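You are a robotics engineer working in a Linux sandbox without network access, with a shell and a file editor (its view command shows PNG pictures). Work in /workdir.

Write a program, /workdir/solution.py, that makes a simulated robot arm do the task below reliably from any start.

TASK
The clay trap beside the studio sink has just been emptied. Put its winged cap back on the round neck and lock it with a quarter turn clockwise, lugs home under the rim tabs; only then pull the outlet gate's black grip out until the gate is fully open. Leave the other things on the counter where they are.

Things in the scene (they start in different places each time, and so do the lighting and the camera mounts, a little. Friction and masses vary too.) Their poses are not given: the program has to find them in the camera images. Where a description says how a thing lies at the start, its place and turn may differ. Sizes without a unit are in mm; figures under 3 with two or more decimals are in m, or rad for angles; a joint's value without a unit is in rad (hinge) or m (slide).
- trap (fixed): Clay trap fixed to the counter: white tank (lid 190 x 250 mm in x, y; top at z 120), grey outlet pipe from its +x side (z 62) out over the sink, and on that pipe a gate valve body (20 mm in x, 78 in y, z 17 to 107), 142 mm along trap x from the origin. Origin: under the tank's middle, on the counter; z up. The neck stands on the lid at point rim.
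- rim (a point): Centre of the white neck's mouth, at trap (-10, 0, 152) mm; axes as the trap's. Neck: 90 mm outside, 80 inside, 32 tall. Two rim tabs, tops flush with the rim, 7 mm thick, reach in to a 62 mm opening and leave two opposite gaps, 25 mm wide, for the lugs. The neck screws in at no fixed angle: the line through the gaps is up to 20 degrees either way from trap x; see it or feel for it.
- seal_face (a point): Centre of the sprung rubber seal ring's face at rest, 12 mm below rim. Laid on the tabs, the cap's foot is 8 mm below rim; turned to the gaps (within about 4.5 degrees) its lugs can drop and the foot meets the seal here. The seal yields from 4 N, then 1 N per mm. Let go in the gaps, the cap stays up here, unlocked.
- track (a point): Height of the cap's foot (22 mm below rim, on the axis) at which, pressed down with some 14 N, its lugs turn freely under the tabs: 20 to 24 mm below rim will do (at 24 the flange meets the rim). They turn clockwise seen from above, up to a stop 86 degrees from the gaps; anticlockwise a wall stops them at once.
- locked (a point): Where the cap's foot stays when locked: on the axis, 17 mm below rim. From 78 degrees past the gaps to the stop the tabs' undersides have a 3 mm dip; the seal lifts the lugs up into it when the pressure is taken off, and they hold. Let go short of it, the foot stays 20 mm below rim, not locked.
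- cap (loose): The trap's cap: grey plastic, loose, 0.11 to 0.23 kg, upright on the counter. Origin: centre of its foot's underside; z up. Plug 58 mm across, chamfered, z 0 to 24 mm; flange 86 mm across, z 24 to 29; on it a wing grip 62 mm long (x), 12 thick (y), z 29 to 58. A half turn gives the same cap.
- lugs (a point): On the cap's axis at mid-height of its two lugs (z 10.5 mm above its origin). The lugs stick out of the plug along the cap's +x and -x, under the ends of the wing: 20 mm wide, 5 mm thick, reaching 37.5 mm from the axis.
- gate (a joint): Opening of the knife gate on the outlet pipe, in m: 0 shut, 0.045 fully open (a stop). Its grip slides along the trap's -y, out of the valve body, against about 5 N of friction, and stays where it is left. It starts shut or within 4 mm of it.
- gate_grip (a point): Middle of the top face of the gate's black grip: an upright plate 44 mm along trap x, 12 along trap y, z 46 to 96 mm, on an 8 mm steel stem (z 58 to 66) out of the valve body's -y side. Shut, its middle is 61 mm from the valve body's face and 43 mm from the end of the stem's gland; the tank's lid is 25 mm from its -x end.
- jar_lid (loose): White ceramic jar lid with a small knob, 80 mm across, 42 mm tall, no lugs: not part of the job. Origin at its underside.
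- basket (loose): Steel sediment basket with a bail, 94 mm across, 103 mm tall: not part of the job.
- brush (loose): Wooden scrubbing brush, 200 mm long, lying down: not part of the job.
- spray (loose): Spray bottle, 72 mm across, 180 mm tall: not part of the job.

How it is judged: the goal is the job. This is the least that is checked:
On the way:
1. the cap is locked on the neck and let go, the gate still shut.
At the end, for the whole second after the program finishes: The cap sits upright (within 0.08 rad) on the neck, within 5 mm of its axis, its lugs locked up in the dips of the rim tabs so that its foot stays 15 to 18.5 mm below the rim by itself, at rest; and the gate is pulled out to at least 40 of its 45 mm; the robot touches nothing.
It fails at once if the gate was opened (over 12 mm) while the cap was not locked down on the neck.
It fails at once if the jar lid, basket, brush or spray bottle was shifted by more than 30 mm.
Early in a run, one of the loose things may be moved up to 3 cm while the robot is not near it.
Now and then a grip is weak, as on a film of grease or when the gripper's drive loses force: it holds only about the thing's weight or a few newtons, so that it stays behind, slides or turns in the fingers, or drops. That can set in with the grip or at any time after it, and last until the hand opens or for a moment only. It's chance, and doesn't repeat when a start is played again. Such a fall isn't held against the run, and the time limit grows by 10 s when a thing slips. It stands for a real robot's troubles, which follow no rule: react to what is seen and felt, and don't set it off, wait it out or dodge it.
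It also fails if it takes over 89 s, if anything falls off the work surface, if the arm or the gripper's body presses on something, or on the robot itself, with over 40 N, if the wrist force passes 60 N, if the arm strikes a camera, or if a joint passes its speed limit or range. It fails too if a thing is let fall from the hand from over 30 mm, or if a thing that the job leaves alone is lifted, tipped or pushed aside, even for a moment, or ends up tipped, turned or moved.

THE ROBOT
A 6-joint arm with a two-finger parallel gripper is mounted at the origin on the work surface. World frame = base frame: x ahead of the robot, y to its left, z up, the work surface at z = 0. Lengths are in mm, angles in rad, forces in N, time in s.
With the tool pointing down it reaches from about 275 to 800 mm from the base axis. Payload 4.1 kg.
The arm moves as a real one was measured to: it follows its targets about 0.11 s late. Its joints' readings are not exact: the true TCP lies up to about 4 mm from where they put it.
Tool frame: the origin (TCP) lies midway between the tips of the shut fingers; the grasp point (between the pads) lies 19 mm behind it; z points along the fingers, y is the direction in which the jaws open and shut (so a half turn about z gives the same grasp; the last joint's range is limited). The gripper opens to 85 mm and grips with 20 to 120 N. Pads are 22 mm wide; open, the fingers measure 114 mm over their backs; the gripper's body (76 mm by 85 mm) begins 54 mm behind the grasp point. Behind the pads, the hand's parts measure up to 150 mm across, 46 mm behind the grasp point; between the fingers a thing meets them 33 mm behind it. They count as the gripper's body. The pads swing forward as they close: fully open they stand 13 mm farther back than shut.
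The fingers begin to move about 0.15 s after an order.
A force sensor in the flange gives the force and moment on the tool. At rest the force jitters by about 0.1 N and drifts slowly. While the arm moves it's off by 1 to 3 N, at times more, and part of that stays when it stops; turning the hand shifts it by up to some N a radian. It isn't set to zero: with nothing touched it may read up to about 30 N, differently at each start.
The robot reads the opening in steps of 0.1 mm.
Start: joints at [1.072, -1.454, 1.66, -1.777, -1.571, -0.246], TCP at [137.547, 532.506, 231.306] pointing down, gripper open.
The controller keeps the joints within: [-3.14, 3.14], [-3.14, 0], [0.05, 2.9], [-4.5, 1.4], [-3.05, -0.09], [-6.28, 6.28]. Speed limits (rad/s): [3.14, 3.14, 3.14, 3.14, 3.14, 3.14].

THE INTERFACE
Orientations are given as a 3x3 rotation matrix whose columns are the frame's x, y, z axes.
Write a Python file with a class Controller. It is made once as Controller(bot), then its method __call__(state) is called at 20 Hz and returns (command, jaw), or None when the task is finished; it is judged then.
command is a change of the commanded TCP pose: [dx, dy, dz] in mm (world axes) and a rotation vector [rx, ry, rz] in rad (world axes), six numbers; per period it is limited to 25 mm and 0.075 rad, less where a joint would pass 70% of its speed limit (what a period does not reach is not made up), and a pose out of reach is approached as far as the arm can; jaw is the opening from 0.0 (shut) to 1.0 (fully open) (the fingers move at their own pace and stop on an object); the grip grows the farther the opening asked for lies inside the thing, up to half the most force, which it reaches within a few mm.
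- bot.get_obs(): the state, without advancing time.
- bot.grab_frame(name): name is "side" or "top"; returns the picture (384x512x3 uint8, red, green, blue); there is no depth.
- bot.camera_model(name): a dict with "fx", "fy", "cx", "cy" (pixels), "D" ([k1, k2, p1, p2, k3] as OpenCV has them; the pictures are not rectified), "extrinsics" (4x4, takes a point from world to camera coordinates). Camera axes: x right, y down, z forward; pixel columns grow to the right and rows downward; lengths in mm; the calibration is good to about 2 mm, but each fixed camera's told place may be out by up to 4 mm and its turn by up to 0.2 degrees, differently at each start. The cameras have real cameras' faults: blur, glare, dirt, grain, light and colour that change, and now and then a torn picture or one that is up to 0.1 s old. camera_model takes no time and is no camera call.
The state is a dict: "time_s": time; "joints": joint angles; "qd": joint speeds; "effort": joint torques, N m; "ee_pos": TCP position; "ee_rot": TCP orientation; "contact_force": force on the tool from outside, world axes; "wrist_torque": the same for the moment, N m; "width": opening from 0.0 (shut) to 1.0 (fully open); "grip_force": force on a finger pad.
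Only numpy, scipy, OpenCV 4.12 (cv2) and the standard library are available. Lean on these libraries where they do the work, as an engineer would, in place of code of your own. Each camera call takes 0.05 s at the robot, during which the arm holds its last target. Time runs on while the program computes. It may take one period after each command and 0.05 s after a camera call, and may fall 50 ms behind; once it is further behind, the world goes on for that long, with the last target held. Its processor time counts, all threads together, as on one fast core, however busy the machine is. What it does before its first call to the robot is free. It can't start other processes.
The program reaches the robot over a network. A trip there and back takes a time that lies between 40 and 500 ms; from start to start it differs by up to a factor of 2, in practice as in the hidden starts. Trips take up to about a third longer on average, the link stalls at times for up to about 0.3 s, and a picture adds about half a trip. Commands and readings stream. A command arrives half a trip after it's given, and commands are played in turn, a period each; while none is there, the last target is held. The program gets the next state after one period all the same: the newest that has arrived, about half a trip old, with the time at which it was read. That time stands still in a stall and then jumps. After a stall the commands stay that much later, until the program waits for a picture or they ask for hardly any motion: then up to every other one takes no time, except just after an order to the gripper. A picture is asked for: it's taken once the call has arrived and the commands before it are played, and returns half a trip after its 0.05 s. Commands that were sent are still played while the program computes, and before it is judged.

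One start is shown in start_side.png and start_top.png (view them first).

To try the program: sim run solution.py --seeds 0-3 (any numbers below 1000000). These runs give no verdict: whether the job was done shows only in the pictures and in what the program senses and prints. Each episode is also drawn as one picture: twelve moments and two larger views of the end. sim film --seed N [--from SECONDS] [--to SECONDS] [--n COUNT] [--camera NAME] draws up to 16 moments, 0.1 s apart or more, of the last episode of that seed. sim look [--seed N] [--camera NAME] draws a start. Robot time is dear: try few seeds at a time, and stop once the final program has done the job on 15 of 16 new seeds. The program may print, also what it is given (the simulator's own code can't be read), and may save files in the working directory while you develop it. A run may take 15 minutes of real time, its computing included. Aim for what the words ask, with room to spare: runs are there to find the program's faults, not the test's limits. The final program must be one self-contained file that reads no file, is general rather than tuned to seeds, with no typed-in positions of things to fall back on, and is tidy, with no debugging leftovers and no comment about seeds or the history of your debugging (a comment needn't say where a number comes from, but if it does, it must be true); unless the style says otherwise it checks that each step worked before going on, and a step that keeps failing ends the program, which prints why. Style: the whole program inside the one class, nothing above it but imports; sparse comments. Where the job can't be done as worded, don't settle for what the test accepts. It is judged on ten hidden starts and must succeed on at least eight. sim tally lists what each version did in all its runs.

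View /workdir/start_side.png

View /workdir/start_top.png

```bash
cd /workdir; ls -la; sim --help; sim run --help; sim look --help; sim film --help; nproc; python3 -V
```

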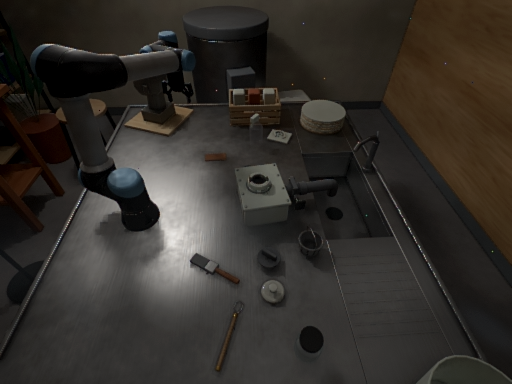

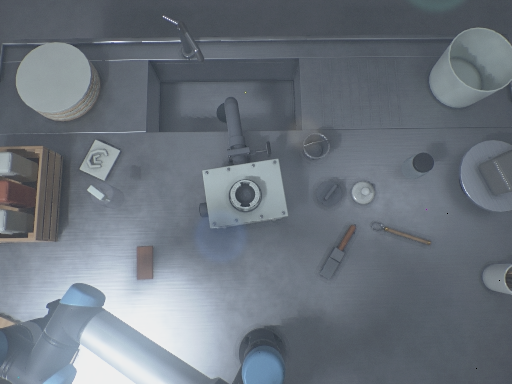

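```text
total 472
drwxr-xr-x  3 agent agent   4096 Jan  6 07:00 .
drwxr-xr-x 23 root  root    4096 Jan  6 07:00 ..
drwxr-xr-x  2 agent agent   4096 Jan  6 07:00 pics
-rw-r--r--  1 agent agent 225934 Jan  1  1970 start_side.png
-rw-r--r--  1 agent agent 238694 Jan  1  1970 start_top.png
usage: sim [-h] {run,look,film,tally} ...

positional arguments:
  {run,look,film,tally}

options:
  -h, --help            show this help message and exit
usage: sim run [-h] [--seeds SEEDS] [--film] program

positional arguments:
  program

options:
  -h, --help     show this help message and exit
  --seeds SEEDS
  --film
usage: sim look [-h] [--seed SEED] [--camera CAMERA]

options:
  -h, --help       show this help message and exit
  --seed SEED
  --camera CAMERA
usage: sim film [-h] [--seed SEED] [--from START] [--to STOP] [--n N]
                [--camera CAMERA]

options:
  -h, --help       show this help message and exit
  --seed SEED
  --from START
  --to STOP
  --n N
  --camera CAMERA
4
Python 3.13.15
```

```bash
cd /workdir; mkdir -p data; cat > probe.py <<'E'
import numpy as np, pickle, time, os
class Controller:
    def __init__(s,bot):
        s.bot=bot
        d={'cam':{n:bot.camera_model(n) for n in('side','top')},'st':bot.get_obs(),'side':[],'top':[]}
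        for i in range(4):
            for n in('side','top'):
                d[n].append(bot.grab_frame(n)); print(n,bot.get_obs()['time_s'])
        print(d['cam'],d['st'])
        k=len(os.listdir('/workdir/data'))
        pickle.dump(d,open('/workdir/data/p%d_%d.pkl'%(k,os.getpid()),'wb'))
    def __call__(s,st): return None
E
sim run probe.py --seeds 0-1; ls data pics; sim look --seed 2; ls . pics
```

```text
seed 0: ran (2.38 s)
  peaks (forces smoothed over 0.04 s; joint_speed as a share of its limit): {'wrist_N': 0.03, 'joint_speed': 0.0}
  printed:
    side 0.1083
    top 0.2417
    side 0.3667
    top 0.5
    side 0.6333
    top 0.8
    side 0.925
    top 1.05
    {'side': {'fx': 281.38666666666666, 'fy': 281.38666666666666, 'cx': 259.21200000000005, 'cy': 188.0546666666667, 'D': array([0., 0., 0., 0., 0.]), 'extrinsics': array([[ 9.93526566e-01, -1.13356720e-01,  7.43082058e-03,
            -5.20975380e+02],
           [-7.27761476e-02, -6.85351194e-01, -7.24567025e-01,
             1.29738110e+02],
           [ 8.72272632e-02,  7.19335801e-01, -6.89164283e-01,
             1.15737581e+03],
           [ 0.00000000e+00,  0.00000000e+00,  0.00000000e+00,
             1.00000000e+00]])}, 'top': {'fx': 370.9653333333333, 'fy': 371.09866666666665, 'cx': 257.036, 'cy': 191.57466666666667, 'D': array([ 8.700e-03, -5.664e-02, -3.500e-04,  8.000e-05,  3.764e-02]), 'extrinsics': array([[-5.88543553e-03, -9.99981102e-01,  1.77702034e-03,
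             1.69235764e+01],
           [-9.85802670e-01,  5.50376648e-03, -1.67817769e-01,
             5.33514045e+02],
           [ 1.67804817e-01, -2.73947206e-03, -9.85816433e-01,
             1.21198432e+03],
           [ 0.00000000e+00,  0.00000000e+00,  0.00000000e+00,
             1.00000000e+00]])}} {'time_s': 0.0, 'joints': array([ 1.0719  , -1.4535  ,  1.660008, -1.777296, -1.5708  , -0.246108]), 'qd': array([ 9.70351677e-04, -7.26561175e-04, -2.30900817e-03, -1.27165235e-03,
           -2.06869693e-03, -2.44124890e-05]), 'effort': array([ 2.69308735e-02, -2.78238019e+01, -2.26434682e+01, -2.53827592e+00,
            5.94617509e-03,  1.30672659e-02]), 'ee_pos': array([137.54544292, 532.50209064, 231.30185795]), 'ee_rot': array([[ 2.50104638e-01,  9.68218813e-01, -7.58528281e-07],
           [ 9.68218813e-01, -2.50104638e-01, -9.06932102e-06],
           [-8.97079868e-06,  1.53385790e-06, -1.00000000e+00]]), 'contact_force': array([  7.29345014,  14.13796411, -23.68874098]), 'wrist_torque': array([ 0.3685302 , -0.45504834, -0.15692261]), 'grip_force': 0.0, 'width': 1.000304449648712}
seed 1: ran (2.83 s)
  peaks (forces smoothed over 0.04 s; joint_speed as a share of its limit): {'wrist_N': 0.03, 'joint_speed': 0.0}
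  printed:
    side 0.15
    top 0.325
    side 0.525
    top 0.7
    side 0.9083
    top 1.1083
    side 1.2917
    top 1.4667
    {'side': {'fx': 281.38666666666666, 'fy': 281.38666666666666, 'cx': 259.21200000000005, 'cy': 188.0546666666667, 'D': array([0., 0., 0., 0., 0.]), 'extrinsics': array([[ 9.90411648e-01, -1.36727476e-01, -1.97576520e-02,
            -5.11308105e+02],
           [-1.09381887e-01, -6.88764735e-01, -7.16685944e-01,
             1.55658088e+02],
           [ 8.43822862e-02,  7.11975237e-01, -6.97116125e-01,
             1.15937582e+03],
           [ 0.00000000e+00,  0.00000000e+00,  0.00000000e+00,
             1.00000000e+00]])}, 'top': {'fx': 370.9653333333333, 'fy': 371.09866666666665, 'cx': 257.036, 'cy': 191.57466666666667, 'D': array([ 8.700e-03, -5.664e-02, -3.500e-04,  8.000e-05,  3.764e-02]), 'extrinsics': array([[-1.99529080e-02, -9.99795920e-01, -3.16217944e-03,
             3.73900652e+01],
           [-9.84243383e-01,  2.01981132e-02, -1.75661606e-01,
             5.31814794e+02],
           [ 1.75689628e-01, -3.92605695e-04, -9.84445530e-01,
             1.23257894e+03],
           [ 0.00000000e+00,  0.00000000e+00,  0.00000000e+00,
             1.00000000e+00]])}} {'time_s': 0.0, 'joints': array([ 1.0719  , -1.4535  ,  1.659996, -1.777308, -1.5708  , -0.246096]), 'qd': array([-0.00055605,  0.00034945, -0.00198345, -0.00044486,  0.0021788 ,
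            0.00190156]), 'effort': array([  0.03402863, -27.86672202, -22.62726865,  -2.53341517,
             0.04211477,   0.03045483]), 'ee_pos': array([137.54904382, 532.50869938, 231.30886203]), 'ee_rot': array([[ 2.50116257e-01,  9.68215812e-01,  1.07244321e-05],
           [ 9.68215812e-01, -2.50116257e-01,  1.20053467e-05],
           [ 1.43061213e-05,  7.38083234e-06, -1.00000000e+00]]), 'contact_force': array([  2.13851695, -13.39260895,  -6.10615467]), 'wrist_torque': array([-0.1462522 ,  0.04835659, -0.14043387]), 'grip_force': 0.0, 'width': 1.000304449648712}
2 run
data:
p0_862.pkl
p1_863.pkl

pics:
picture: /workdir/pics/look_1.png
.:
data
pics
probe.py
start_side.png
start_top.png

pics:
look_1.png
```

```bash
cd /workdir; sed -i "s/; print(n,bot.get_obs()\['time_s'\])//; /print(d/d" probe.py; sim run probe.py --seeds 2-11 | grep ran; ls -l --full-time data pics
cat > view.py <<'E'
import pickle,glob,cv2,numpy as np
def load():
    fs=sorted(glob.glob('/workdir/data/p*.pkl'),key=lambda f:int(f.split('_')[-1][:-4]))
    return [pickle.load(open(f,'rb')) for f in fs]
if __name__=='__main__':
    D=load()
    for n in('top','side'):
        im=[d[n][0] for d in D]
        cv2.imwrite(f'all_{n}.png',np.vstack([np.hstack(im[i:i+3]) for i in range(0,12,3)])[...,::-1])
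E
python3 view.py
```

View /workdir/all_top.png

View /workdir/all_side.png

View /workdir/pics/look_1.png

```text
seed 2: ran (2.41 s)
seed 3: ran (2.36 s)
seed 4: ran (2.69 s)
seed 5: ran (2.83 s)
seed 6: ran (2.81 s)
seed 7: ran (2.47 s)
seed 8: ran (2.45 s)
seed 9: ran (2.68 s)
seed 10: ran (2.76 s)
seed 11: ran (2.73 s)
data:
total 55344
-rw-r--r-- 1 agent agent 4720396 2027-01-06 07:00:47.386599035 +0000 p0_862.pkl
-rw-r--r-- 1 agent agent 4720396 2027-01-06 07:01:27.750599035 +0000 p10_4334.pkl
-rw-r--r-- 1 agent agent 4720396 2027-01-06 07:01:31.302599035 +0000 p11_5018.pkl
-rw-r--r-- 1 agent agent 4720396 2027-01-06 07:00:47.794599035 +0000 p1_863.pkl
-rw-r--r-- 1 agent agent 4720396 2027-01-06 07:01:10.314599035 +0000 p2_1771.pkl
-rw-r--r-- 1 agent agent 4720396 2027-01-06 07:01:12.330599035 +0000 p3_1769.pkl
-rw-r--r-- 1 agent agent 4720396 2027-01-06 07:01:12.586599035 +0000 p4_1772.pkl
-rw-r--r-- 1 agent agent 4720396 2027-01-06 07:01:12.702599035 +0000 p5_1770.pkl
-rw-r--r-- 1 agent agent 4720396 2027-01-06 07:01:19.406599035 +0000 p6_3141.pkl
-rw-r--r-- 1 agent agent 4720396 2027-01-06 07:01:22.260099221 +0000 p7_3420.pkl
-rw-r--r-- 1 agent agent 4720396 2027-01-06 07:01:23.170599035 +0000 p8_3423.pkl
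-rw-r--r-- 1 agent agent 4720396 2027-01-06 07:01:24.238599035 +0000 p9_3426.pkl

pics:
total 236
-rw-r--r-- 1 agent agent 241218 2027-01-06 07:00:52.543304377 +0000 look_1.png
```

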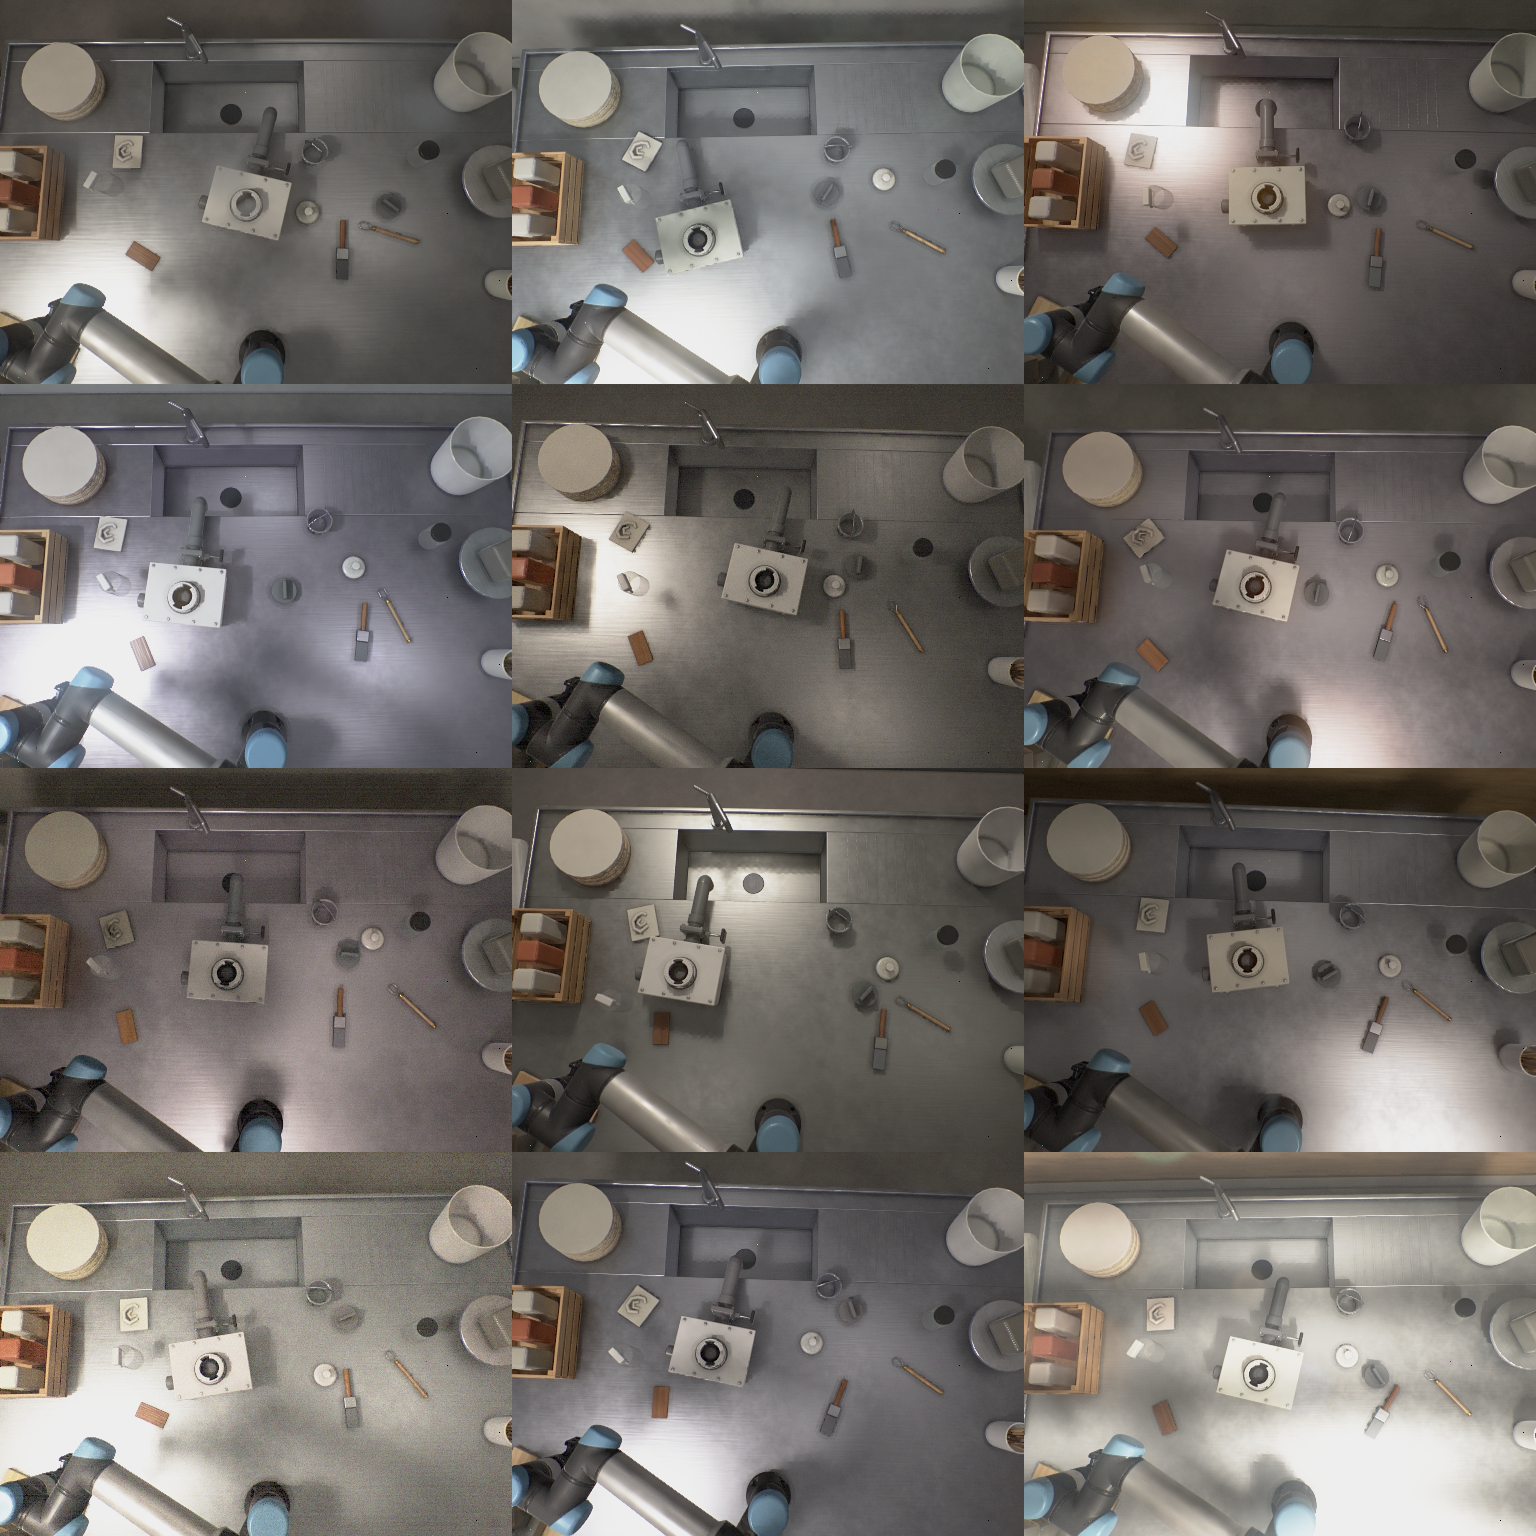

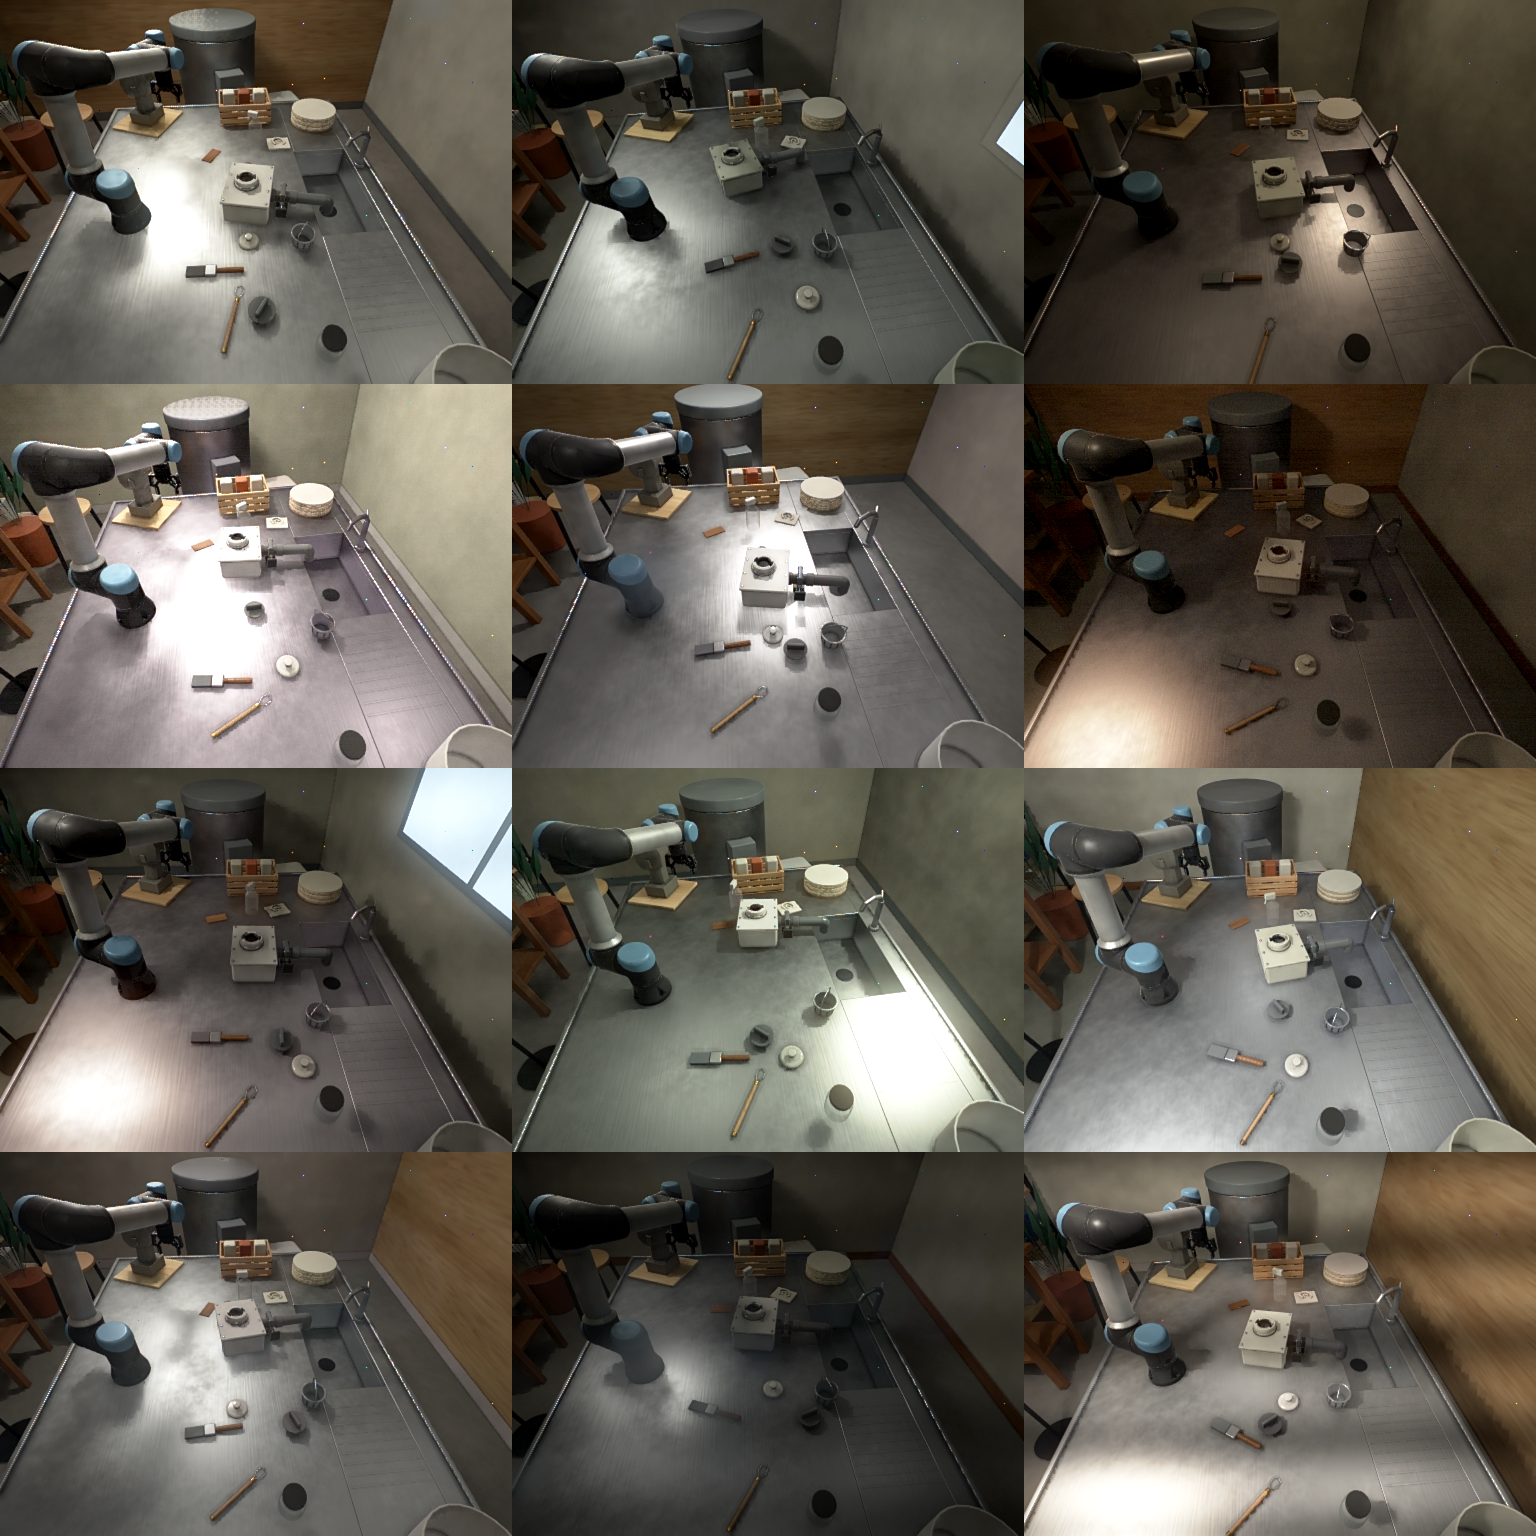

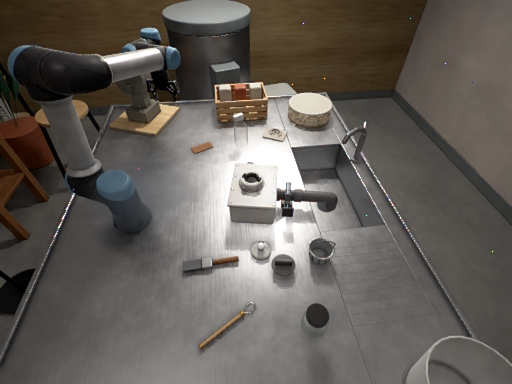

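```bash
cd /workdir; cat >> view.py <<'E'
def proj(cam,P):
    P=np.asarray(P,float);E=cam['extrinsics'];c=P@E[:3,:3].T+E[:3,3]
    x=c[...,0]/c[...,2];y=c[...,1]/c[...,2];k1,k2,p1,p2,k3=cam['D'];r=x*x+y*y
    g=1+r*(k1+r*(k2+r*k3))
    return np.stack([cam['fx']*(x*g+2*p1*x*y+p2*(r+2*x*x))+cam['cx'],cam['fy']*(y*g+p1*(r+2*y*y)+2*p2*x*y)+cam['cy']],-1)
def back(cam,uv,z):
    K=np.array([[cam['fx'],0,cam['cx']],[0,cam['fy'],cam['cy']],[0,0,1]])
    n=cv2.undistortPoints(np.array([[uv]],float),K,cam['D'])[0,0]
    E=cam['extrinsics'];o=-E[:3,:3].T@E[:3,3];d=E[:3,:3].T@[*n,1]
    return o+d*(z-o[2])/d[2]
def crop(im,uv,h,s):
    M=np.array([[1/s,0,uv[0]-h],[0,1/s,uv[1]-h]])
    c=cv2.warpAffine(im.astype('f4'),M,(2*h*s,2*h*s),flags=cv2.INTER_CUBIC|cv2.WARP_INVERSE_MAP)
    lo,hi=np.percentile(c,[0.2,99.8]);return np.clip((c-lo)/(hi-lo)*255,0,255).astype('u1')
def grid(ims,n,f):
    while len(ims)%n: ims.append(ims[0]*0)
    cv2.imwrite(f,np.vstack([np.hstack(ims[i:i+n]) for i in range(0,len(ims),n)])[...,::-1])
E
cat > v2.py <<'E'
from view import *
D=load()
caps=[(390,204),(315,192),(348,199),(286,206),(343,183),(293,207),(347,184),(353,228),(302,204),(346,165),(339,157),(351,221)]
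necks=[(246,203),(188,240),(243,198),(185,213),(253,196),(232,202),(228,204),(167,204),(222,192),(210,214),(199,200),(234,221)]
A=[];B=[]
for d,c,n in zip(D,caps,necks):
    P=back(d['cam']['top'],c,29);N=back(d['cam']['top'],n,152);print(P.round(),N.round())
    for k in('top','side'):
        im=np.mean(d[k],0)
        A.append(crop(im,proj(d['cam'][k],P),25,5))
        B.append(crop(im,proj(d['cam'][k],N+[40,-20,-30]),62,3))
grid(A,6,'caps.png');grid(B[:12],4,'necks.png');grid(B[12:],4,'necks2.png')
for k in('top','side'):
    E=D[0]['cam'][k]['extrinsics'];print(-E[:3,:3].T@E[:3,3])
E
python3 v2.py
```

View /workdir/caps.png

View /workdir/necks.png

```text
[ 491. -440.   29.] [480.  48. 152.]
[ 530. -176.   29.] [366. 243. 152.]
[ 496. -275.   29.] [476.  84. 152.]
[475. -83.  29.] [442. 242. 152.]
[ 576. -290.   29.] [504.  29. 152.]
[486. -92.  29.] [483. 110. 152.]
[ 570. -300.   29.] [480. 102. 152.]
[ 417. -289.   29.] [464. 316. 152.]
[ 495. -150.   29.] [510. 119. 152.]
[ 632. -298.   29.] [454. 170. 152.]
[ 643. -278.   29.] [464. 193. 152.]
[ 428. -288.   29.] [420. 108. 152.]
[ 322.66236664   17.30711707 1284.29711858]
[ 426.08999564 -802.68174833  895.49730184]
```

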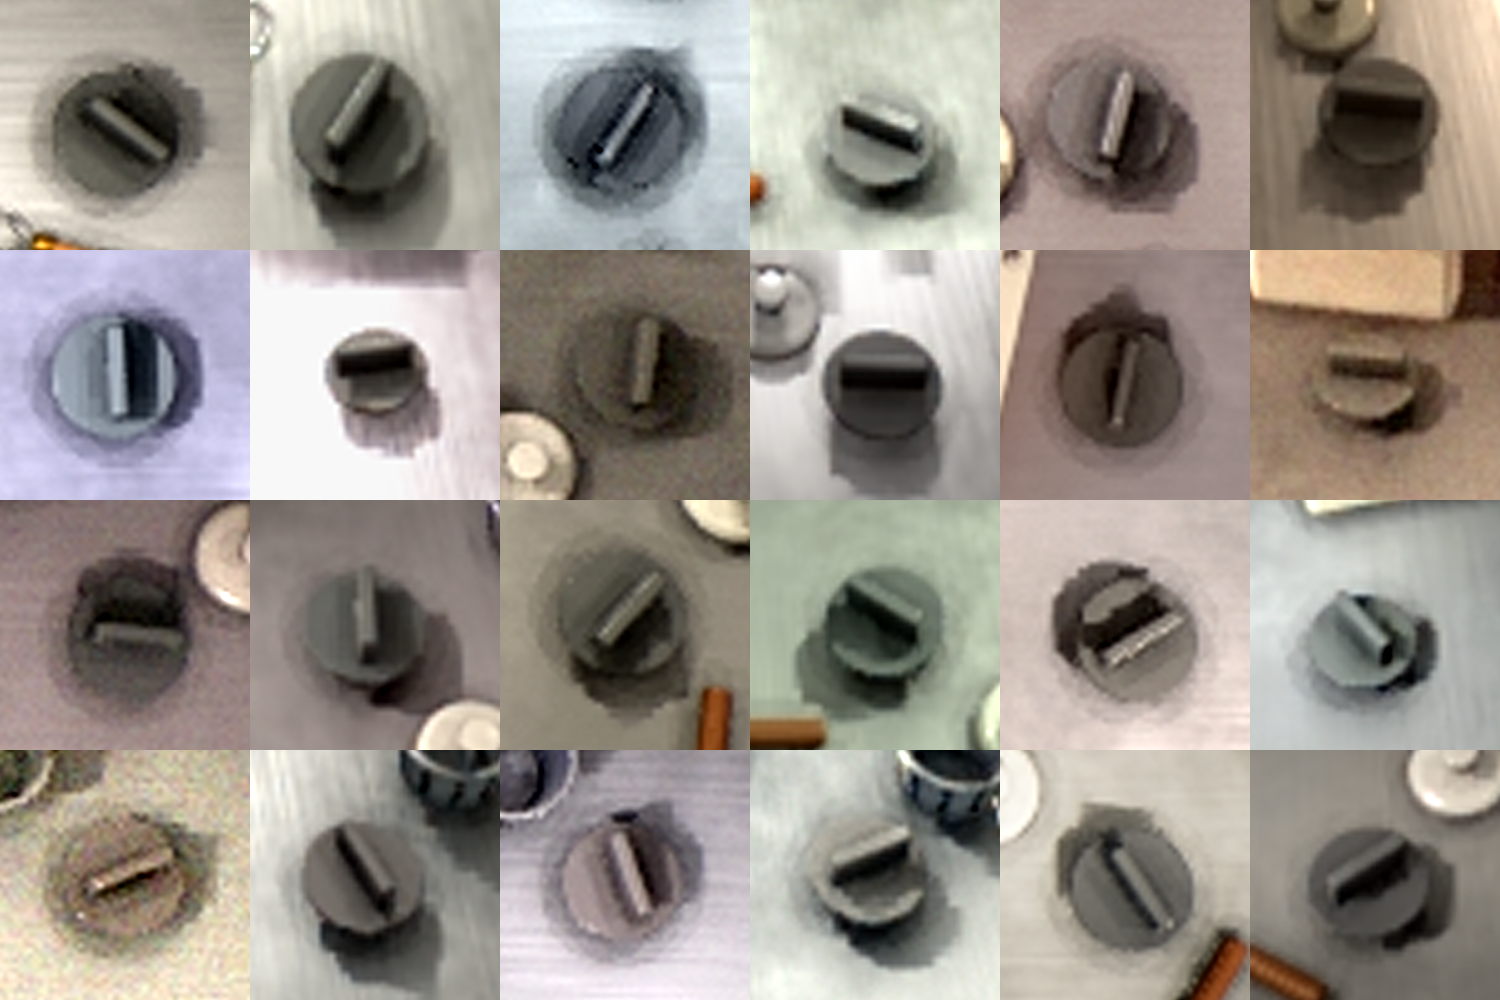

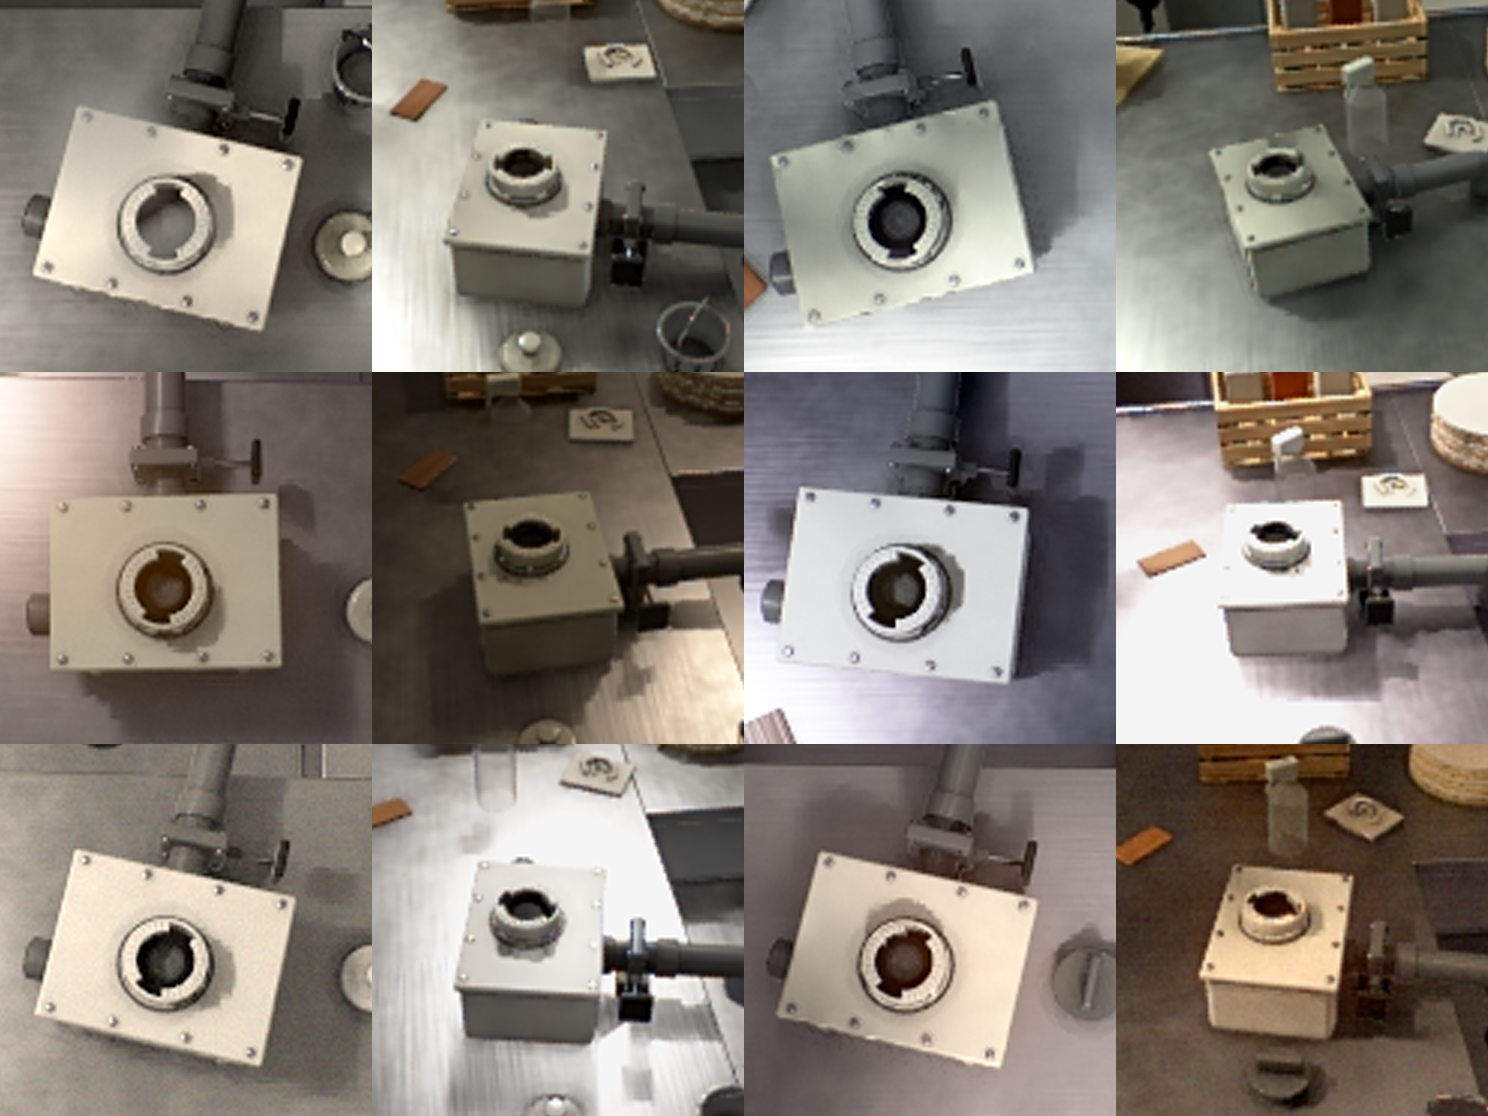

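```bash
cd /workdir; cat > vis.py <<'E'
import cv2
import numpy as np
from scipy import ndimage, optimize
from scipy.spatial.transform import Rotation


class Controller:
    LID_Z, RIM_Z, FLANGE, WING = 120.0, 152.0, 29.0, 58.0

    # ---- vision ----

    @staticmethod
    def turn2(a):
        return np.array([[np.cos(a), -np.sin(a)], [np.sin(a), np.cos(a)]])

    def plan_view(self, name, image, z, xs, ys):
        """The picture resampled on the horizontal plane at height z, indexed [x, y]."""
        cam = self.cams[name]
        ext = np.asarray(cam["extrinsics"])
        gx, gy = np.meshgrid(xs, ys, indexing="ij")
        p = [e[0] * gx + e[1] * gy + e[2] * z + e[3] for e in ext[:3]]
        x, y = p[0] / p[2], p[1] / p[2]
        k1, k2, p1, p2, k3 = cam["D"]
        r = x * x + y * y
        g = 1 + r * (k1 + r * (k2 + r * k3))
        u = cam["fx"] * (x * g + 2 * p1 * x * y + p2 * (r + 2 * x * x)) + cam["cx"]
        v = cam["fy"] * (y * g + p1 * (r + 2 * y * y) + 2 * p2 * x * y) + cam["cy"]
        return cv2.remap(image, u.astype("f4"), v.astype("f4"), cv2.INTER_CUBIC,
                         borderMode=cv2.BORDER_REPLICATE)

    def edges(self, name, image, z, xs, ys, soft):
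        """Edge direction (doubled angle, as a complex number) with contrast levelled above `soft`."""
        step = xs[1] - xs[0]
        view = np.log(np.maximum(self.plan_view(name, image, z, xs, ys), 0) + 8)
        gx, gy = np.gradient(cv2.GaussianBlur(view, (0, 0), 1.5 / step), step)
        g = gx + 1j * gy
        return g * g / ((np.abs(g) + 1e-9) * (np.abs(g) + soft))

    @staticmethod
    def circle(radius):
        normals = np.exp(1j * np.linspace(0, 2 * np.pi, 72, endpoint=False))
        return radius * normals, normals

    @staticmethod
    def box(length, width, spacing):
        along = np.arange(-length / 2 + spacing, length / 2 - spacing / 2, spacing)
        across = np.arange(-width / 2 + spacing, width / 2 - spacing / 2, spacing)
        side, end = along + 0.5j * width, length / 2 + 1j * across
        points = np.r_[side, -side, end, -end]
        return points, np.r_[np.full(2 * len(side), 1j), np.ones(2 * len(end))]

    @staticmethod
    def match(field, outline, yaw, step):
        """Mean edge agreement of an outline at every place of an edge field."""
        points, normals = (a * np.exp(1j * yaw) for a in outline)
        half = int(np.abs(points).max() / step) + 2
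        kernel = np.zeros((2 * half + 1,) * 2, complex)
        index = tuple(np.rint(c / step).astype(int) + half for c in (points.real, points.imag))
        np.add.at(kernel, index, normals ** 2 / len(points))
        return sum(cv2.filter2D(part(field).astype("f4"), -1, part(kernel).astype("f4"),
                                borderType=cv2.BORDER_CONSTANT) for part in (np.real, np.imag))

    @staticmethod
    def agreement(field, xs, ys, outline, pose):
        points, normals = (a * np.exp(1j * pose[2]) for a in outline)
        step = xs[1] - xs[0]
        at = [(points.real + pose[0] - xs[0]) / step, (points.imag + pose[1] - ys[0]) / step]
        return np.mean((ndimage.map_coordinates(field, at, order=1) * np.conj(normals ** 2)).real)

    @staticmethod
    def polish(score, pose, sizes):
        simplex = np.vstack([np.zeros(3), np.eye(3)])
        fit = optimize.minimize(lambda d: -score(pose + d * sizes), np.zeros(3), method="Nelder-Mead",
                                options={"initial_simplex": simplex, "xatol": 0.05, "fatol": 1e-3})
        return pose + fit.x * sizes, -fit.fun

    def find_trap(self, image):
        """Neck centre, trap yaw and gap-line yaw from the top picture, and the two fits' scores."""
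        xs, ys = np.arange(200, 850, 4.0), np.arange(-550, 600, 4.0)
        field = self.edges("top", image, self.LID_Z, xs, ys, 0.01)
        lid = self.box(190, 250, 4)
        yaws = np.radians(np.arange(-42, 43, 3))
        scores = np.array([self.match(field, lid, a, 4) for a in yaws])
        k, i, j = np.unravel_index(scores.argmax(), scores.shape)
        pose = np.array([xs[i], ys[j], yaws[k]])
        xs, ys = (c + np.arange(-180, 180, 1.5) for c in pose[:2])
        field = self.edges("top", image, self.LID_Z, xs, ys, 0.04)
        pose, lid_score = self.polish(lambda p: self.agreement(field, xs, ys, lid, p), pose, [2, 2, 0.02])

        guess = pose[:2] + self.turn2(pose[2]) @ [-10, 0]
        span = np.arange(-50, 50.1, 1.0)
        view = self.plan_view("top", image, self.RIM_Z, guess[0] + span, guess[1] + span)
        grid = span[:, None] + 1j * span[None, :]
        band = (np.abs(grid) > 24) & (np.abs(grid) < 42)

        def mouth(p):
            q = grid[band]
            w = q * np.exp(1j * p[2]) + p[0] + 1j * p[1]
            seen = ndimage.map_coordinates(view, [w.real + 50, w.imag + 50], order=1, mode="nearest")
            return np.corrcoef(seen, white)[0, 1]
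        q = grid[band]
        white = np.tanh(np.minimum(np.abs(q) - 31, np.maximum(np.abs(q.imag) - 12.5, np.abs(q) - 40)) / 2.5)
        start = max((np.array([0, 0, pose[2] + a]) for a in np.radians(np.arange(-25, 26, 5))), key=mouth)
        fit, mouth_score = self.polish(mouth, start, [1.5, 1.5, 0.05])
        self.dbg=fit[:2]
        return guess + fit[:2], pose[2], fit[2], lid_score, mouth_score

    def cap_map(self, name, image, base, xs, ys):
        """Cap likeness for every wing angle and place, for a cap whose foot is at height `base`."""
        step = xs[1] - xs[0]
        disc = self.match(self.edges(name, image, base + self.FLANGE - 1, xs, ys, 0.01), self.circle(43), 0, step)
        field = self.edges(name, image, base + self.WING - 1, xs, ys, 0.02)
        wing = np.array([self.match(field, self.box(62, 12, 3), a, step) for a in self.wing_yaws])
        return np.sqrt(np.maximum(disc, 0) * np.maximum(wing, 0))

    def fit_cap(self, name, image, base, pose):
        xs, ys = (c + np.arange(-60, 60, 1.0) for c in pose[:2])
        low = self.edges(name, image, base + self.FLANGE - 1, xs, ys, 0.015)
        high = self.edges(name, image, base + self.WING - 1, xs, ys, 0.03)
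        disc, wing = self.circle(43), self.box(62, 12, 3)

        def parts(p):
            return self.agreement(low, xs, ys, disc, p), self.agreement(high, xs, ys, wing, p)
        pose, _ = self.polish(lambda p: sum(parts(p)), pose, [2, 2, 0.08])
        return pose, parts(pose)

    def find_cap(self, images, base, xs, ys):
        self.wing_yaws = np.radians(np.arange(0, 180, 10))
        maps = {n: self.cap_map(n, im, base, xs, ys) for n, im in images.items()}
        both = np.mean([np.log(ndimage.maximum_filter(m, (1, 5, 5)) + 0.02) for m in maps.values()], axis=0)
        out=[]
        for _ in range(3):
            k, i, j = np.unravel_index(both.argmax(), both.shape)
            r={}
            for n,m in maps.items():
                i0,j0=max(i-2,0),max(j-2,0)
                w=m[k,i0:i+3,j0:j+3];a,b=np.unravel_index(w.argmax(),w.shape)
                r[n]=self.fit_cap(n,images[n],base,np.array([xs[i0+a],ys[j0+b],self.wing_yaws[k]]))
            out.append((np.exp(both[k,i,j]),r))
            both[:,max(i-12,0):i+13,max(j-12,0):j+13]=-9
        return out
E
cat > t1.py <<'E'
from view import *
from vis import Controller
import time
np.set_printoptions(precision=2,suppress=True)
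cv2.setNumThreads(1)
A=[]
for d in load():
    c=Controller();c.cams=d['cam']
    im={n:np.median(np.array(d[n][:3],'f4').mean(-1),0) for n in('top','side')}
    t=time.time();r=c.find_trap(im['top']);t1=time.time()
    print('TRAP',r[0],np.degrees(r[1:3]),np.array(r[3:]),c.dbg,round(t1-t,2))
    o=c.find_cap(im,0,np.arange(220,830,3.),np.arange(-650,650,3.))
    for s,f in o: print('   %.2f'%s,*[(n,f[n][0]*[1,1,57.3],np.array(f[n][1])) for n in f])
    print('   d',(o[0][1]['side'][0]-o[0][1]['top'][0])*[1,1,57.3],time.time()-t1)
    for n in im:
        p=o[0][1][n][0];uv=proj(c.cams[n],[p[0],p[1],29]);I=crop(np.mean(d[n],0),uv,25,5).copy()
        for ol,z in((c.circle(43),28),(c.box(62,12,3),57)):
            w=ol[0]*np.exp(1j*p[2])+p[0]+1j*p[1]
            for q in (proj(c.cams[n],np.c_[w.real,w.imag,0*w.real+z])-uv+25)*5: cv2.circle(I,tuple(np.rint(q).astype(int)),1,(255,0,0),-1)
        A.append(I)
grid(A,6,'caps.png')
E
python3 t1.py | sed 's/array//g'
```

View /workdir/caps.png

```text
TRAP [478.74  49.41] [-13.87  -4.67] [0.63 0.93] [ 0.14 -0.12] 0.79
   0.61 ('top', ([ 484.84, -432.08,   51.84]), ([0.57, 0.58])) ('side', ([ 480.91, -434.65,   52.04]), ([0.68, 0.57]))
   0.33 ('top', ([ 681.24, -179.65,   49.51]), ([0.38, 0.28])) ('side', ([ 676.07, -167.18,   52.61]), ([0.54, 0.21]))
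   0.33 ('top', ([ 270.32, -272.52,   -2.73]), ([0.2 , 0.28])) ('side', ([ 279.38, -282.72,   -2.1 ]), ([0.25, 0.4 ]))
   d [-3.93 -2.57  0.2 ] 1.5682885646820068
TRAP [369.68 251.98] [13.26  8.97] [0.47 0.96] [0.82 1.02] 0.77
   0.45 ('top', ([ 688.01, -213.3 ,   90.03]), ([0.5 , 0.33])) ('side', ([ 695.16, -199.82,   91.64]), ([0.59, 0.43]))
   0.40 ('top', ([ 526.56, -192.17,  149.2 ]), ([0.28, 0.21])) ('side', ([ 530.34, -202.92,  144.67]), ([0.37, 0.68]))
   0.32 ('top', ([697.55, 487.16, 137.  ]), ([0.32, 0.14])) ('side', ([688.53, 471.81, 138.76]), ([0.41, 0.25]))
   d [ 7.15 13.49  1.6 ] 1.4796957969665527
TRAP [480.63  86.77] [  2.37 -10.43] [0.58 0.97] [-0.23  0.27] 0.78
   0.51 ('top', ([ 501.66, -263.88,  165.41]), ([0.35, 0.6 ])) ('side', ([ 502.29, -263.01,  164.8 ]), ([0.58, 0.49]))
   0.35 ('top', ([ 753.47, -223.79,  160.94]), ([0.48, 0.25])) ('side', ([ 741.75, -223.18,  162.99]), ([0.28, 0.32]))
   0.35 ('top', ([ 771.47, -193.54,  150.24]), ([0.22, 0.24])) ('side', ([ 756.84, -191.6 ,  166.19]), ([0.64, 0.27]))
   d [ 0.64  0.86 -0.61] 1.4819316864013672
TRAP [445.28 252.33] [ -5.82 -23.73] [0.53 0.97] [0.49 1.13] 0.77
   0.56 ('top', ([476.29, -74.85,   0.42]), ([0.5 , 0.57])) ('side', ([475.87, -80.39,   1.53]), ([0.65, 0.4 ]))
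   0.34 ('top', ([ 727.48, -189.09,  121.53]), ([0.2 , 0.43])) ('side', ([ 728.8 , -178.56,  117.13]), ([0.66, 0.17]))
   0.33 ('top', ([667.38, 545.86,  17.13]), ([0.27, 0.21])) ('side', ([665.4 , 534.67,  11.14]), ([0.37, 0.3 ]))
   d [-0.42 -5.54  1.11] 1.4891142845153809
TRAP [505.67  31.91] [-11.77 -28.71] [0.71 0.97] [-0.04  0.04] 0.78
   0.52 ('top', ([ 582.73, -297.74,  171.14]), ([0.29, 0.56])) ('side', ([ 579.87, -298.53,  182.72]), ([0.79, 0.47]))
   0.34 ('top', ([517.01, 157.13, 168.35]), ([0.09, 0.35])) ('side', ([510.01, 160.5 , 172.39]), ([0.49, 0.41]))
   0.32 ('top', ([ 732.7 , -283.13,  172.9 ]), ([0.51, 0.35])) ('side', ([ 715.81, -274.71,  164.82]), ([0.39, 0.18]))
   d [-2.86 -0.79 11.58] 1.467808485031128
TRAP [483.24 115.98] [-12.26 -25.54] [0.66 0.95] [0.09 0.1 ] 0.78
   0.50 ('top', ([476.28, -89.69, 168.91]), ([0.55, 0.37])) ('side', ([477.17, -89.16, 170.96]), ([0.48, 0.46]))
   0.31 ('top', ([683.33, 550.28, 145.05]), ([0.21, 0.25])) ('side', ([684.88, 533.56, 150.27]), ([0.3 , 0.36]))
   0.30 ('top', ([ 700.16, -221.21,  159.49]), ([0.36, 0.26])) ('side', ([ 694.14, -218.07,  174.69]), ([0.33, 0.17]))
   d [0.89 0.53 2.04] 1.4877345561981201
TRAP [477.69 107.57] [ -3.42 -10.21] [0.58 0.96] [-0.21  0.23] 0.79
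   0.46 ('top', ([ 559.4, -301.7,   86.1]), ([0.44, 0.46])) ('side', ([ 561.63, -297.6 ,   83.61]), ([0.43, 0.45]))
   0.31 ('top', ([478.14, 132.79,  14.14]), ([0.37, 0.28])) ('side', ([484.38, 121.12,   5.77]), ([0.17, 0.26]))
   0.30 ('top', ([637.44, 525.44,  30.8 ]), ([0.26, 0.21])) ('side', ([648.62, 508.  ,  26.19]), ([0.39, 0.26]))
   d [ 2.23  4.09 -2.49] 1.4860713481903076
TRAP [466.7  319.69] [-7.79  4.48] [0.64 0.97] [0.34 0.39] 0.77
   0.54 ('top', ([ 426.26, -286.35,  139.67]), ([0.4 , 0.59])) ('side', ([ 423.89, -284.54,  139.68]), ([0.68, 0.46]))
   0.35 ('top', ([ 681.2 , -200.96,   50.97]), ([0.62, 0.39])) ('side', ([ 670.1 , -203.68,   55.89]), ([0.19, 0.11]))
   0.32 ('top', ([484.05, 368.14,   0.9 ]), ([0.45, 0.25])) ('side', ([454.56, 355.54, -11.83]), ([0.19, 0.36]))
   d [-2.37  1.81  0.  ] 1.4738023281097412
TRAP [510.97 116.06] [8.23 2.69] [0.6  0.95] [ 0.85 -0.05] 0.77
   0.55 ('top', ([ 483.33, -158.62,  122.08]), ([0.56, 0.59])) ('side', ([ 481.81, -161.85,  122.54]), ([0.54, 0.45]))
   0.37 ('top', ([ 702.25, -238.22,   41.25]), ([0.55, 0.34])) ('side', ([ 696.3 , -224.77,   38.34]), ([0.59, 0.19]))
   0.32 ('top', ([516.99, 109.13,  -0.91]), ([0.56, 0.42])) ('side', ([511.02, 114.71,  10.47]), ([0.16, 0.14]))
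   d [-1.51 -3.23  0.46] 1.491438627243042
TRAP [449.93 173.97] [ 8.24 24.28] [0.48 0.97] [-0.38  0.24] 0.77
   0.41 ('top', ([ 727.31, -200.78,   92.18]), ([0.46, 0.39])) ('side', ([ 721.51, -182.85,   86.57]), ([0.5 , 0.35]))
   0.39 ('top', ([ 628.51, -294.58,  109.71]), ([0.13, 0.43])) ('side', ([ 621.79, -297.43,  109.88]), ([0.54, 0.4 ]))
   0.30 ('top', ([669.28, 470.89, 161.79]), ([0.24, 0.17])) ('side', ([670.07, 461.79, 173.19]), ([0.35, 0.3 ]))
   d [-5.8  17.93 -5.61] 1.4644732475280762
TRAP [461.74 196.99] [-10.27   3.43] [0.66 0.95] [-0.84  0.21] 0.78
   0.43 ('top', ([ 638.11, -276.28,   19.95]), ([0.3 , 0.56])) ('side', ([ 640.08, -270.51,   21.37]), ([0.37, 0.51]))
   0.36 ('top', ([ 724.82, -182.39,  111.68]), ([0.3 , 0.32])) ('side', ([ 728.68, -169.13,  108.02]), ([0.55, 0.22]))
   0.36 ('top', ([646.48, 487.16, 124.61]), ([0.32, 0.19])) ('side', ([644.85, 475.55, 132.48]), ([0.34, 0.35]))
   d [1.97 5.77 1.42] 1.5930888652801514
TRAP [416.05 107.57] [-13.3  -28.44] [0.54 0.95] [-0.67  0.27] 0.76
   0.54 ('top', ([ 417.56, -293.06,   38.02]), ([0.5 , 0.36])) ('side', ([ 422.67, -290.8 ,   29.75]), ([0.66, 0.54]))
   0.32 ('top', ([652.4 , 481.55, 135.97]), ([0.26, 0.25])) ('side', ([657.67, 474.14, 158.34]), ([0.39, 0.3 ]))
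   0.30 ('top', ([ 691.9 , -210.55,   72.51]), ([0.49, 0.14])) ('side', ([ 680.03, -214.39,   70.56]), ([0.23, 0.29]))
   d [ 5.12  2.26 -8.27] 1.5671935081481934
```

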